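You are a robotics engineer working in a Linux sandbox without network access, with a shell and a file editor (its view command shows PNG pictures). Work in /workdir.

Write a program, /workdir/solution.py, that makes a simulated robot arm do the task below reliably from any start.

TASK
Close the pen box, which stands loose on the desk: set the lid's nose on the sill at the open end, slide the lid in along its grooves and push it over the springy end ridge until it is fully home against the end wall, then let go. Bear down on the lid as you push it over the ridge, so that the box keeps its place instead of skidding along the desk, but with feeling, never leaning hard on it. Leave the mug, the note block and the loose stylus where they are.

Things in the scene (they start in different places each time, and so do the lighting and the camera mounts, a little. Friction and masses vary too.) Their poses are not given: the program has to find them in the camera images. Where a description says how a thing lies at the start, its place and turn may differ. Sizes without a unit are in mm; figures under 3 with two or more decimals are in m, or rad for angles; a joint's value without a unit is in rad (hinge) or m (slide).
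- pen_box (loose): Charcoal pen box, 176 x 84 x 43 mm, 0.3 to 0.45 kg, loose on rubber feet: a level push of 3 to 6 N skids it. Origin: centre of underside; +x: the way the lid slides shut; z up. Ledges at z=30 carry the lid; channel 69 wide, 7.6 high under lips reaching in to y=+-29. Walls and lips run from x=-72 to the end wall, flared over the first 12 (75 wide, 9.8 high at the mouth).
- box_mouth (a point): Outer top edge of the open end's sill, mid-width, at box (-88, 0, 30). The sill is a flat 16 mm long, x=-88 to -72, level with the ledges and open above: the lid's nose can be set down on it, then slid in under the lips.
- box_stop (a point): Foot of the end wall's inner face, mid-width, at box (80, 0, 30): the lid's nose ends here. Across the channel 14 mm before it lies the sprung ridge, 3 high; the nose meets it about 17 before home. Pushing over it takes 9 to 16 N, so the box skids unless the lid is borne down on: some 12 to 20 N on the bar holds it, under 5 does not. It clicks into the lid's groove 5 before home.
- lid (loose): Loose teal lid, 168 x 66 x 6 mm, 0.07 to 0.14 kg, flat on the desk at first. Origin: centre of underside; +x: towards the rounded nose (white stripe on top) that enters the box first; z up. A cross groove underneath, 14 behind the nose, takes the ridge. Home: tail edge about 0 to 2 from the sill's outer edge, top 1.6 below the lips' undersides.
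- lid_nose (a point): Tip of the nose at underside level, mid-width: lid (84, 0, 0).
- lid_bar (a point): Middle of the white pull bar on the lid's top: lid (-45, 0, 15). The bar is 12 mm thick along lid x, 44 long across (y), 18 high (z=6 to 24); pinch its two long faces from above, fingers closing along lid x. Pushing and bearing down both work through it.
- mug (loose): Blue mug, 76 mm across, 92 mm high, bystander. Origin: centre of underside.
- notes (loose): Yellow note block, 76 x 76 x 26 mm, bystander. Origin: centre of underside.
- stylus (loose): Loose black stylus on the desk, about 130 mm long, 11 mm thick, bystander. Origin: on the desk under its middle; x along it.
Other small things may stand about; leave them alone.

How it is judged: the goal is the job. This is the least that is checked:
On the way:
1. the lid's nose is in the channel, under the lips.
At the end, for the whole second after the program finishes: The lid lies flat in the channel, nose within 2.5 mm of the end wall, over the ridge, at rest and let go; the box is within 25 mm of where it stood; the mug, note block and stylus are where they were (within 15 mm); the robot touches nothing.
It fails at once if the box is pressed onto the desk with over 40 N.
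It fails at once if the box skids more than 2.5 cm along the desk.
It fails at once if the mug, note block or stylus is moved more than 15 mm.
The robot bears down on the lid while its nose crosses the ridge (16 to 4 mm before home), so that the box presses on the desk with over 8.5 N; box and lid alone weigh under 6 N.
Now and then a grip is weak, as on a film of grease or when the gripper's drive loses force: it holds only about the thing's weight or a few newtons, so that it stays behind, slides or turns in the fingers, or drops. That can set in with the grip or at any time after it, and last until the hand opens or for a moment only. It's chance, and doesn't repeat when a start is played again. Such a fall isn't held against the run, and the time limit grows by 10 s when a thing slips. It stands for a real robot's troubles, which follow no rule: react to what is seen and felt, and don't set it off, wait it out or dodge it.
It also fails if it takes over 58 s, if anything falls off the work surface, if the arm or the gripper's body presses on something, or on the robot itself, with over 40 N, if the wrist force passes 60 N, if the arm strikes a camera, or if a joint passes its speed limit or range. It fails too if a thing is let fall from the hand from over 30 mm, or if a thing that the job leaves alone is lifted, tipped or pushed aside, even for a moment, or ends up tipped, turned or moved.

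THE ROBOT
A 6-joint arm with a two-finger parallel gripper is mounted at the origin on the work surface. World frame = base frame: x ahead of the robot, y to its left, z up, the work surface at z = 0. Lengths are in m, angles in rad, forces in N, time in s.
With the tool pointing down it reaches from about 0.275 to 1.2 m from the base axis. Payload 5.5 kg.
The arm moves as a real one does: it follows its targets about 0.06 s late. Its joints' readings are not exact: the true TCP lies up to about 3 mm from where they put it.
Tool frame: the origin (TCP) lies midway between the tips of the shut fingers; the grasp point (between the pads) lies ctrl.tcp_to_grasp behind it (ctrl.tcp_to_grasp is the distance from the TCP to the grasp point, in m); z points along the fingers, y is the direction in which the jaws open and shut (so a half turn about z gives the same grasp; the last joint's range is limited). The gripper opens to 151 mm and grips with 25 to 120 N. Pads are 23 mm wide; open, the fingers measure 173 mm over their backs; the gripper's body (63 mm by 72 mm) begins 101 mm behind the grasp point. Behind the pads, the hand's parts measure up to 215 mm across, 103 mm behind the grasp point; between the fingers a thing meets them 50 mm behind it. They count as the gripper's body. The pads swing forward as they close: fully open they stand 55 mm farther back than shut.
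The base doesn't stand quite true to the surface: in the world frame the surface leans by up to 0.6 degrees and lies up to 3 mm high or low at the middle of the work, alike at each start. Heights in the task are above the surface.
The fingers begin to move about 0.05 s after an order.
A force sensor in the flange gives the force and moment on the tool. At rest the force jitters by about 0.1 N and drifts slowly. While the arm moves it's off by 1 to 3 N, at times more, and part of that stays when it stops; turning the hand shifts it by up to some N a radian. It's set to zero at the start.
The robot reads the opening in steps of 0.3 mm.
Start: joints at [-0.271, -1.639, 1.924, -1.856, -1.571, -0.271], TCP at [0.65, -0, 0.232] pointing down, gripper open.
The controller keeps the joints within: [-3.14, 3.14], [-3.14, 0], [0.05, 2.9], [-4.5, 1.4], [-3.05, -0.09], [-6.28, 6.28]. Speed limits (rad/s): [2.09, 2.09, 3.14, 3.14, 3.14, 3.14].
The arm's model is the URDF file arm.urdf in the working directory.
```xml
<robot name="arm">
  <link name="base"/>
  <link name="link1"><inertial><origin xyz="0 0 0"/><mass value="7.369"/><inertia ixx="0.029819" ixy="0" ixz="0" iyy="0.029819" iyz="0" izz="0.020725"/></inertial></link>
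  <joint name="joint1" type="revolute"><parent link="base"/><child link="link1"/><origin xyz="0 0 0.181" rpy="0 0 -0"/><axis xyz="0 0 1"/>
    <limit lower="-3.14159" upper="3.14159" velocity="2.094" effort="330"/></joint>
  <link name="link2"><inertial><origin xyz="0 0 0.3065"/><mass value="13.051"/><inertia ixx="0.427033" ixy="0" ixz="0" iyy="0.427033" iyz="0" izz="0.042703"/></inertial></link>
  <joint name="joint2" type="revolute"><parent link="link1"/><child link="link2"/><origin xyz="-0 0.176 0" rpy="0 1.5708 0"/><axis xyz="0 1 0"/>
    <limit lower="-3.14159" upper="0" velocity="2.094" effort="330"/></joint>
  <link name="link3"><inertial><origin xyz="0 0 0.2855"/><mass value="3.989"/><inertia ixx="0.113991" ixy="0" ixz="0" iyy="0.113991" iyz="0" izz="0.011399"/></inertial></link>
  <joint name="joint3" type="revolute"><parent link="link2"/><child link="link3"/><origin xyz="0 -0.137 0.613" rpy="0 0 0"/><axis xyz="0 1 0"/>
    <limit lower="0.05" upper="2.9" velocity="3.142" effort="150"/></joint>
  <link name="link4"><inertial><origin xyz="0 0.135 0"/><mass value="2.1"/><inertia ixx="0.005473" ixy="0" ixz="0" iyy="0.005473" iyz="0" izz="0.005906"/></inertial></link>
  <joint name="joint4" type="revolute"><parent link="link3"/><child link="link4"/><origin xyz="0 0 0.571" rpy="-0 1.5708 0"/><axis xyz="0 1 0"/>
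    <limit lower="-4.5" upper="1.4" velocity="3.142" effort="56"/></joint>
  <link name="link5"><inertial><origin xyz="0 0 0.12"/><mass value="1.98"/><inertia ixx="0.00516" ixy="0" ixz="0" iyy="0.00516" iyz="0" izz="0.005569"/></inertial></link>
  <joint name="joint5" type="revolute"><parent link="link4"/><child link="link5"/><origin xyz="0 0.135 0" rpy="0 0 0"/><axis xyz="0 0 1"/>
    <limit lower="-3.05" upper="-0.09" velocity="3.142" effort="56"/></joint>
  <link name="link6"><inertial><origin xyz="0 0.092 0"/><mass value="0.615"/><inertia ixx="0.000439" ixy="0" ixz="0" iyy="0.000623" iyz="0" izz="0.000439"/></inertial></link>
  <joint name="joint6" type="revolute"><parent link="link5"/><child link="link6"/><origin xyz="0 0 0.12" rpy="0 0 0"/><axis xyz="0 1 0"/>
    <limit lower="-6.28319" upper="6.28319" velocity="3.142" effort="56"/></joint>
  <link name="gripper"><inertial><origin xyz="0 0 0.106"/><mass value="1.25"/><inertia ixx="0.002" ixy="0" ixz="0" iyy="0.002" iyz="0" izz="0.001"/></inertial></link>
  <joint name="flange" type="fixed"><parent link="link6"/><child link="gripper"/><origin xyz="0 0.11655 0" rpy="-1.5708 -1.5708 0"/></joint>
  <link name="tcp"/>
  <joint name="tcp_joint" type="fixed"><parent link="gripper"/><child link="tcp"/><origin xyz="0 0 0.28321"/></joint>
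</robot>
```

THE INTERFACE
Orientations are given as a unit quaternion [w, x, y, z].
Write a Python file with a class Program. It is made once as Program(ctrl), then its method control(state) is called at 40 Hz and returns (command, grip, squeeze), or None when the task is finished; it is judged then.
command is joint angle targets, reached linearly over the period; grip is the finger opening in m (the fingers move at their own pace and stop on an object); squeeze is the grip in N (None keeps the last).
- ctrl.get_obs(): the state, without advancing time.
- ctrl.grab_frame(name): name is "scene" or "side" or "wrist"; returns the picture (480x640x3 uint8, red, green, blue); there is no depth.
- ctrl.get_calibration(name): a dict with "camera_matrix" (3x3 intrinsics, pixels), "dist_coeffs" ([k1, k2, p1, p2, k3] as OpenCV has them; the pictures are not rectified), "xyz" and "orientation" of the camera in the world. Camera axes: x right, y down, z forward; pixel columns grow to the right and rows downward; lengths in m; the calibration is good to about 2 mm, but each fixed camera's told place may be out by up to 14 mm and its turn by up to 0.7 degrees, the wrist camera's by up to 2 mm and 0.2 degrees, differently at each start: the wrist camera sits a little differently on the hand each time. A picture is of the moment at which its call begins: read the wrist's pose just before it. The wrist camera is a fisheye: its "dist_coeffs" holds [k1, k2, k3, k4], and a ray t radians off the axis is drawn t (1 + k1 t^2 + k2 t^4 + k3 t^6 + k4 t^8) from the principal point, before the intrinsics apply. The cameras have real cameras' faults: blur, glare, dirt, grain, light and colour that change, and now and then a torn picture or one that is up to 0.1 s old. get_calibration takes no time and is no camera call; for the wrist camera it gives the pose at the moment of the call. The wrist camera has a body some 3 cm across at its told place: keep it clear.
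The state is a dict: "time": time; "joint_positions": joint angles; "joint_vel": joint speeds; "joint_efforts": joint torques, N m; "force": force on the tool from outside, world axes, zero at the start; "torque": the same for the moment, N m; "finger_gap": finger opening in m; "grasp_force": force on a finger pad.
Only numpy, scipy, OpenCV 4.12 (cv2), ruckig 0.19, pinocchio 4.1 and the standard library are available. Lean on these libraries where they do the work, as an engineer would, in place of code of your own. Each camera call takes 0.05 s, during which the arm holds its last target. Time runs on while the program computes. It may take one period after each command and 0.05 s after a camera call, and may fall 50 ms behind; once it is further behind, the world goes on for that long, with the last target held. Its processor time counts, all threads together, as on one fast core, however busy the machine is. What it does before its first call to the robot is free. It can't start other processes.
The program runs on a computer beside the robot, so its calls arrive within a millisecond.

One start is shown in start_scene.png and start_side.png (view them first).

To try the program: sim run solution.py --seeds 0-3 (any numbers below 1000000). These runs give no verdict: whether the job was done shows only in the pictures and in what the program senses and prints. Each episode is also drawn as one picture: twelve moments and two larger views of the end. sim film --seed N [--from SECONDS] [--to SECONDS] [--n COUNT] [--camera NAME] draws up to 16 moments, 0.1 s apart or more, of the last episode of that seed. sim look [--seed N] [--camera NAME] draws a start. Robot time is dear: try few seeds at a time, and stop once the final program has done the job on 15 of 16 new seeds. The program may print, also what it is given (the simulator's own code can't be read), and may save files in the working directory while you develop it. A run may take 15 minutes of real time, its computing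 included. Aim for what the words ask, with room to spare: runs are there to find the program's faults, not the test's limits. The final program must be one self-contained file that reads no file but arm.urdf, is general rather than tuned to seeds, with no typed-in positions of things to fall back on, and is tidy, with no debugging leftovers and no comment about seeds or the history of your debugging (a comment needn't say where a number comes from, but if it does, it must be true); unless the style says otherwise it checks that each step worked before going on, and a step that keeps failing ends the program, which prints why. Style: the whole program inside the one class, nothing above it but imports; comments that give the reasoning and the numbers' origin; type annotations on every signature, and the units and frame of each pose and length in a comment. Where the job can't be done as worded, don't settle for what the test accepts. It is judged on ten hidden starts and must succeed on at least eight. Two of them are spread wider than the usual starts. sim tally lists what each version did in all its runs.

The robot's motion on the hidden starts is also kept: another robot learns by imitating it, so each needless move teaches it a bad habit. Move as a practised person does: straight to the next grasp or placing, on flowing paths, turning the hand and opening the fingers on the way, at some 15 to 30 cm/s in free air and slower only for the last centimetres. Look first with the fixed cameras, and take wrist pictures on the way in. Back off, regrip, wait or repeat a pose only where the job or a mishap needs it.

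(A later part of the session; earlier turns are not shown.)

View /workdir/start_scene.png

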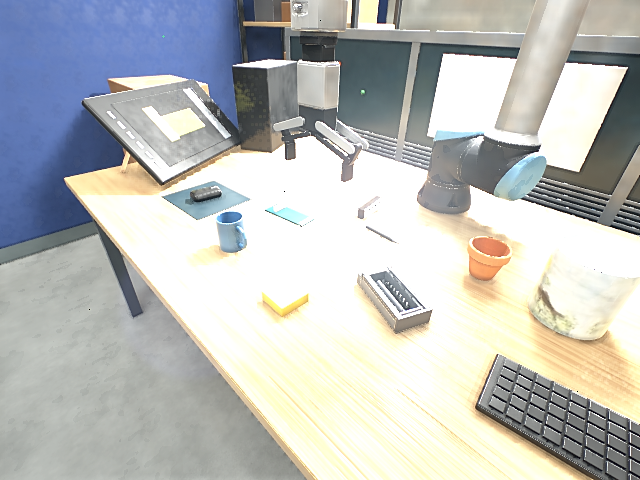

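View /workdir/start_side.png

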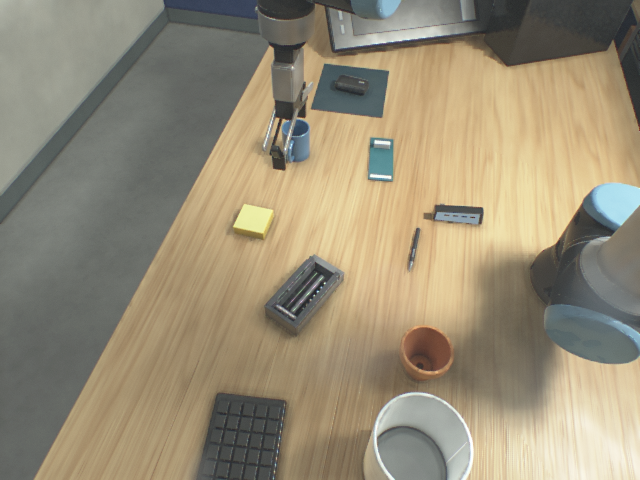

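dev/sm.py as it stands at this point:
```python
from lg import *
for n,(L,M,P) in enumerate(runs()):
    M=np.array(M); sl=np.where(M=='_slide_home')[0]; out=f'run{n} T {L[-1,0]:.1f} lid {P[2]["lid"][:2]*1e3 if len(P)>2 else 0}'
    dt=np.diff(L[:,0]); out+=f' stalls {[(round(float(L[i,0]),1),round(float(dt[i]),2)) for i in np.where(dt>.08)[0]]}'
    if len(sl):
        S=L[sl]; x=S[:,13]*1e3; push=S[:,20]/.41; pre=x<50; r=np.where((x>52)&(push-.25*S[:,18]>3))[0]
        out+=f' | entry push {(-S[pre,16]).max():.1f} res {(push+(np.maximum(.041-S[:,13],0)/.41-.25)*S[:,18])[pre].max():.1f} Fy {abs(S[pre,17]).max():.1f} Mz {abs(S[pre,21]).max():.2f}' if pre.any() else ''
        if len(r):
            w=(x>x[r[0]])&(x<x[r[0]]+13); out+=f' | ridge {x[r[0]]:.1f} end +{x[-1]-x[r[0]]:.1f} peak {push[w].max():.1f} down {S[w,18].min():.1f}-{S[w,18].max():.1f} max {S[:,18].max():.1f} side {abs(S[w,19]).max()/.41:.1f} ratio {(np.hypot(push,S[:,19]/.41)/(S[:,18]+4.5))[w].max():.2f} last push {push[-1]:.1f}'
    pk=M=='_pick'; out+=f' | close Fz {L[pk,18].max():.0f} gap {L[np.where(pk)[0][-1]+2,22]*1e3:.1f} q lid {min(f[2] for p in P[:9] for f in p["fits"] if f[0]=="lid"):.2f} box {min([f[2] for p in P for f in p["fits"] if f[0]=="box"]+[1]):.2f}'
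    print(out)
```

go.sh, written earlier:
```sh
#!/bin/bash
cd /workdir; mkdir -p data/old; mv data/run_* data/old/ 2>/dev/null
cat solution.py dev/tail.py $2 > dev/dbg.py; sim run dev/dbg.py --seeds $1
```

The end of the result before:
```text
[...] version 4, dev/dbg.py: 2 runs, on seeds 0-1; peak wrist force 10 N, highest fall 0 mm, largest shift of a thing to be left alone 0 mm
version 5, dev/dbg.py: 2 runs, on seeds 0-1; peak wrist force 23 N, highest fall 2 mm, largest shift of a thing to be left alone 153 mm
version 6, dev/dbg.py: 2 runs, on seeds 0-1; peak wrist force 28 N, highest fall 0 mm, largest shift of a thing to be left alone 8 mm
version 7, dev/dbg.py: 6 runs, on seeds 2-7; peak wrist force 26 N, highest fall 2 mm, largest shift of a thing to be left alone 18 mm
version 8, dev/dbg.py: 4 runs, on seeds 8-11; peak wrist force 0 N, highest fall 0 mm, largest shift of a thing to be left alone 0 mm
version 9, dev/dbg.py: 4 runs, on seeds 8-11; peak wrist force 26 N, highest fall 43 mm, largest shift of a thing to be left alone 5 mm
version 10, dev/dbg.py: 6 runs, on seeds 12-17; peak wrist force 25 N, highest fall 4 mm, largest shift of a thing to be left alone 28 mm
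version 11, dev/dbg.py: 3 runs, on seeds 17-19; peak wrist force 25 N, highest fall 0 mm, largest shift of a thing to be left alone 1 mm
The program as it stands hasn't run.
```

```bash
cd /workdir; (cat dev/fault.py; echo "TAG='z9'; MODES=[(0.069,.014,6),(.0755,.014,6),(0.0,.014,6)]") > dev/f.py; dev/go.sh 20-22 dev/f.py 2>&1 | cut -c1-190; cd dev; python3 sm.py
```

```text
seed 20: ran (15.27 s, 0.77 s of it while the program computed)
  peaks (forces smoothed over 0.04 s; joint_speed as a share of its limit): {'wrist_N': 22.97, 'joint_speed': 0.27}
  printed:
    MODE (0.0, 0.014, 6)
    0.00 _pick lid [ 522.5 -322.5    0.     0.     0.   118. ] box [473.8 130.    0.    0.    0.  447. ] held None nose [-377.3  -29.2    0. ]
    4.09 _carry lid [ 513.5 -316.3   -0.1    0.     0.   118.4] box [473.8 130.   -0.1   0.    0.  447. ] held [ 45.   -0.  -10.3   0.    0.    0. ] nose [-372.3  -19.8    0.3]
    6.27 _set_on_sill lid [ 513.5 -316.3   -0.1    0.     0.   118.4] box [467.9 131.    2.2   0.   -0.  446.6] held [ 43.6  -1.1 -11.2   0.1  -0.    0. ] nose [-80.    0.1  35.3]
    6.79 _slide_home lid [ 513.5 -316.3   -0.1    0.     0.   118.4] box [467.8 131.1   2.1   0.   -0.  446.6] held [ 43.6  -1.2 -11.1   0.1  -0.    0. ] nose [-80.3  -0.3  28.1]
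    FAULT at 8.5917
    8.7 s: the finger gap went from 6.2 to 8.2 mm
    8.67 _halt lid [ 513.5 -316.3   -0.1    0.     0.   118.4] box [467.8 131.1   2.1   0.   -0.  446.6] held [ 43.6  -1.2 -11.1   0.1  -0.    0. ] nose [ 6.8 -0.4 30.5]
    8.77 _recover lid [463.6  60.8  32.4   0.   -0.   86.5] box [467.8 131.1   2.1   0.   -0.  446.6] held None nose [13.5 -0.  30.4]
    8.92 _pick lid [463.3  59.5  32.    0.   -0.   86.5] box [467.7 132.5   2.1   0.   -0.  446.5] held None nose [10.9 -0.  30. ]
    9.72 _slide_home lid [463.3  59.5  32.    0.   -0.   86.5] box [467.7 132.5   2.1   0.   -0.  446.5] held [ 45.   -0.  -10.4   0.    0.    0. ] nose [10.7 -0.4 30.3]
    12.79 _let_go lid [467.5 130.   32.4  -0.2   0.1  86.5] box [467.7 132.5   2.1   0.   -0.  446.5] held None nose [81.5 -0.  30.2]
    12.97 _rise lid [467.5 130.   32.4  -0.2   0.1  86.5] box [467.7 132.5   2.1   0.   -0.  446.5] held None nose [81.5 -0.  30.2]
    The box is closed.
    13.92  lid [467.2 128.   31.8   0.   -0.   86.5] box [467.5 132.6   1.8   0.   -0.  446.6] held None nose [79.5  0.  30. ]
seed 21: ran (14.49 s, 0.74 s of it while the program computed)
  peaks (forces smoothed over 0.04 s; joint_speed as a share of its limit): {'wrist_N': 22.16, 'joint_speed': 0.26}
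  printed:
    MODE (0.069, 0.014, 6)
    0.00 _pick lid [ 547.5 -188.7    0.     0.     0.    69.5] box [575. 160.   0.   0.   0. 437.] held None nose [-262.7  -62.6    0. ]
    3.64 _carry lid [ 552.5 -190.4   -1.     0.     0.    68.6] box [575. 160.  -1.   0.   0. 437.] held [ 45.   -0.  -10.3   0.    0.    0. ] nose [-263.7  -69.7    0.4]
    5.39 _set_on_sill lid [ 552.5 -190.4   -1.     0.     0.    68.6] box [587.5 151.2   1.    0.   -0.  437.8] held [ 43.6  -0.7 -11.2   0.1  -0.1   0.1] nose [-79.9   0.3  35.2]
    6.14 _slide_home lid [ 552.5 -190.4   -1.     0.     0.    68.6] box [587.3 152.8  -0.8   0.   -0.  437.8] held [43.3 -1.4 -9.6  0.1 -0.1  0.1] nose [-81.7  -1.2  27.9]
    FAULT at 9.9417
    10.0 s: the finger gap went from 6.2 to 8.6 mm
    10.02 _halt lid [ 552.5 -190.4   -1.     0.     0.    68.6] box [587.3 152.8  -0.8   0.   -0.  437.8] held [43.3 -1.4 -9.6  0.1 -0.1  0.1] nose [70.4 -0.9 28.9]
    10.07 _recover lid [584.7 140.4  27.5  -0.   -0.   77.8] box [587.3 152.8  -0.8   0.   -0.  437.8] held None nose [71.4 -0.1 28.3]
    10.22 _pick lid [584.  139.7  30.3   0.   -0.   77.7] box [586.7 152.3   0.3   0.   -0.  437.7] held None nose [71.1 -0.  30. ]
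    11.04 _slide_home lid [584.  139.7  30.3   0.   -0.   77.7] box [586.7 152.3   0.3   0.   -0.  437.7] held [ 45.   -0.  -10.5   0.    0.    0. ] nose [71.2 -0.5 30.4]
    12.02 _let_go lid [586.5 148.4  30.2  -0.1   0.   77.7] box [586.7 152.3   0.3   0.   -0.  437.7] held None nose [80.1 -0.6 29.8]
    12.19 _rise lid [586.5 148.4  30.2  -0.1   0.   77.7] box [586.7 152.3   0.3   0.   -0.  437.7] held None nose [80.1 -0.6 29.8]
    The box is closed.
    13.14  lid [585.5 146.6  30.5   0.   -0.   77.5] box [586.6 151.8   0.5   0.   -0.  437.5] held None nose [78.8 -0.  30. ]
seed 22: ran (14.56 s, 0.66 s of it while the program computed)
  peaks (forces smoothed over 0.04 s; joint_speed as a share of its limit): {'wrist_N': 22.96, 'joint_speed': 0.28}
  printed:
    MODE (0.0755, 0.014, 6)
    0.00 _pick lid [ 562.5 -170.     0.     0.     0.   114.5] box [527.5 167.5   0.    0.    0.  455.5] held None nose [-259.9   24.8    0. ]
    3.46 _carry lid [ 565.  -179.6   -1.8    0.     0.   113.7] box [527.5 167.5  -1.8   0.    0.  455.5] held [ 45.    0.  -10.4   0.    0.    0. ] nose [-269.6   21.8    0.3]
    5.26 _set_on_sill lid [ 565.  -179.6   -1.8    0.     0.   113.7] box [530.7 160.7  -0.    0.   -0.  455.4] held [ 43.5   0.  -10.9   0.1  -0.1   0.1] nose [-79.7   0.2  35.4]
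    5.96 _slide_home lid [ 565.  -179.6   -1.8    0.     0.   113.7] box [530.  161.8  -1.6   0.   -0.  455.4] held [43.2 -0.5 -9.6  0.1 -0.1  0.1] nose [-81.3  -1.1  28. ]
    FAULT at 10.2083
    10.3 s: the finger gap went from 6.2 to 8.9 mm
    10.28 _halt lid [ 565.  -179.6   -1.8    0.     0.   113.7] box [530.  161.8  -1.6   0.   -0.  455.4] held [43.2 -0.5 -9.6  0.1 -0.1  0.1] nose [76.2 -1.2 28.4]
    10.33 _recover lid [531.  154.8  26.2  -0.   -0.   95.4] box [530.  161.8  -1.6   0.   -0.  455.4] held None nose [76.9 -0.3 27.7]
    10.48 _pick lid [530.9 153.3  29.2   0.   -0.   95.5] box [530.3 158.9  -0.8   0.   -0.  455.5] held None nose [78.4  0.  30. ]
    11.31 _slide_home lid [530.9 153.3  29.2   0.   -0.   95.5] box [530.3 158.9  -0.8   0.   -0.  455.5] held [ 45.   -0.  -10.4   0.    0.    0. ] nose [78.5 -0.5 30.4]
    12.08 _let_go lid [531.8 158.3  29.   -0.2   0.2  95.4] box [530.3 158.9  -0.8   0.   -0.  455.5] held None nose [83.3 -1.4 29.6]
    12.26 _rise lid [531.8 158.3  29.   -0.2   0.2  95.4] box [530.3 158.9  -0.8   0.   -0.  455.5] held None nose [83.3 -1.4 29.6]
    The box is closed.
    13.21  lid [532.7 155.8  32.7   0.   -0.   95.6] box [532.6 156.9   2.7   0.   -0.  455.7] held None nose [82.9 -0.  30. ]
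seed 20 drawn, picture: /workdir/pics/film_51_20.png
seed 21 drawn, picture: /workdir/pics/film_51_21.png
seed 22 drawn, picture: /workdir/pics/film_51_22.png
3 run
run0 T 13.1 lid [ 547.5  -188.75] stalls [(0.0, 0.87)] | entry push 2.2 res -0.1 Fy 1.4 Mz 0.03 | ridge 62.1 end +18.0 peak 12.1 down 4.4-21.3 max 21.3 side 4.6 ratio 0.51 last push 7.8 | close Fz 14 gap 5.5 q lid 1.00 box 0.67
run1 T 13.2 lid [ 562.5 -170. ] stalls [(0.0, 0.78)] | entry push 3.0 res 0.4 Fy 1.1 Mz 0.03 | ridge 60.7 end +22.2 peak 13.3 down 16.9-20.3 max 20.3 side 0.7 ratio 0.59 last push 15.5 | close Fz 15 gap 5.5 q lid 1.00 box 0.51
run2 T 13.9 lid [ 522.5 -322.5] stalls [(0.0, 0.89)] | entry push 4.7 res 2.0 Fy 3.5 Mz 0.10 | ridge 64.9 end +16.5 peak 12.9 down 15.4-21.8 max 21.8 side 3.4 ratio 0.60 last push 8.5 | close Fz 12 gap 5.1 q lid 1.00 box 0.73
```

View /workdir/pics/film_51_21.png

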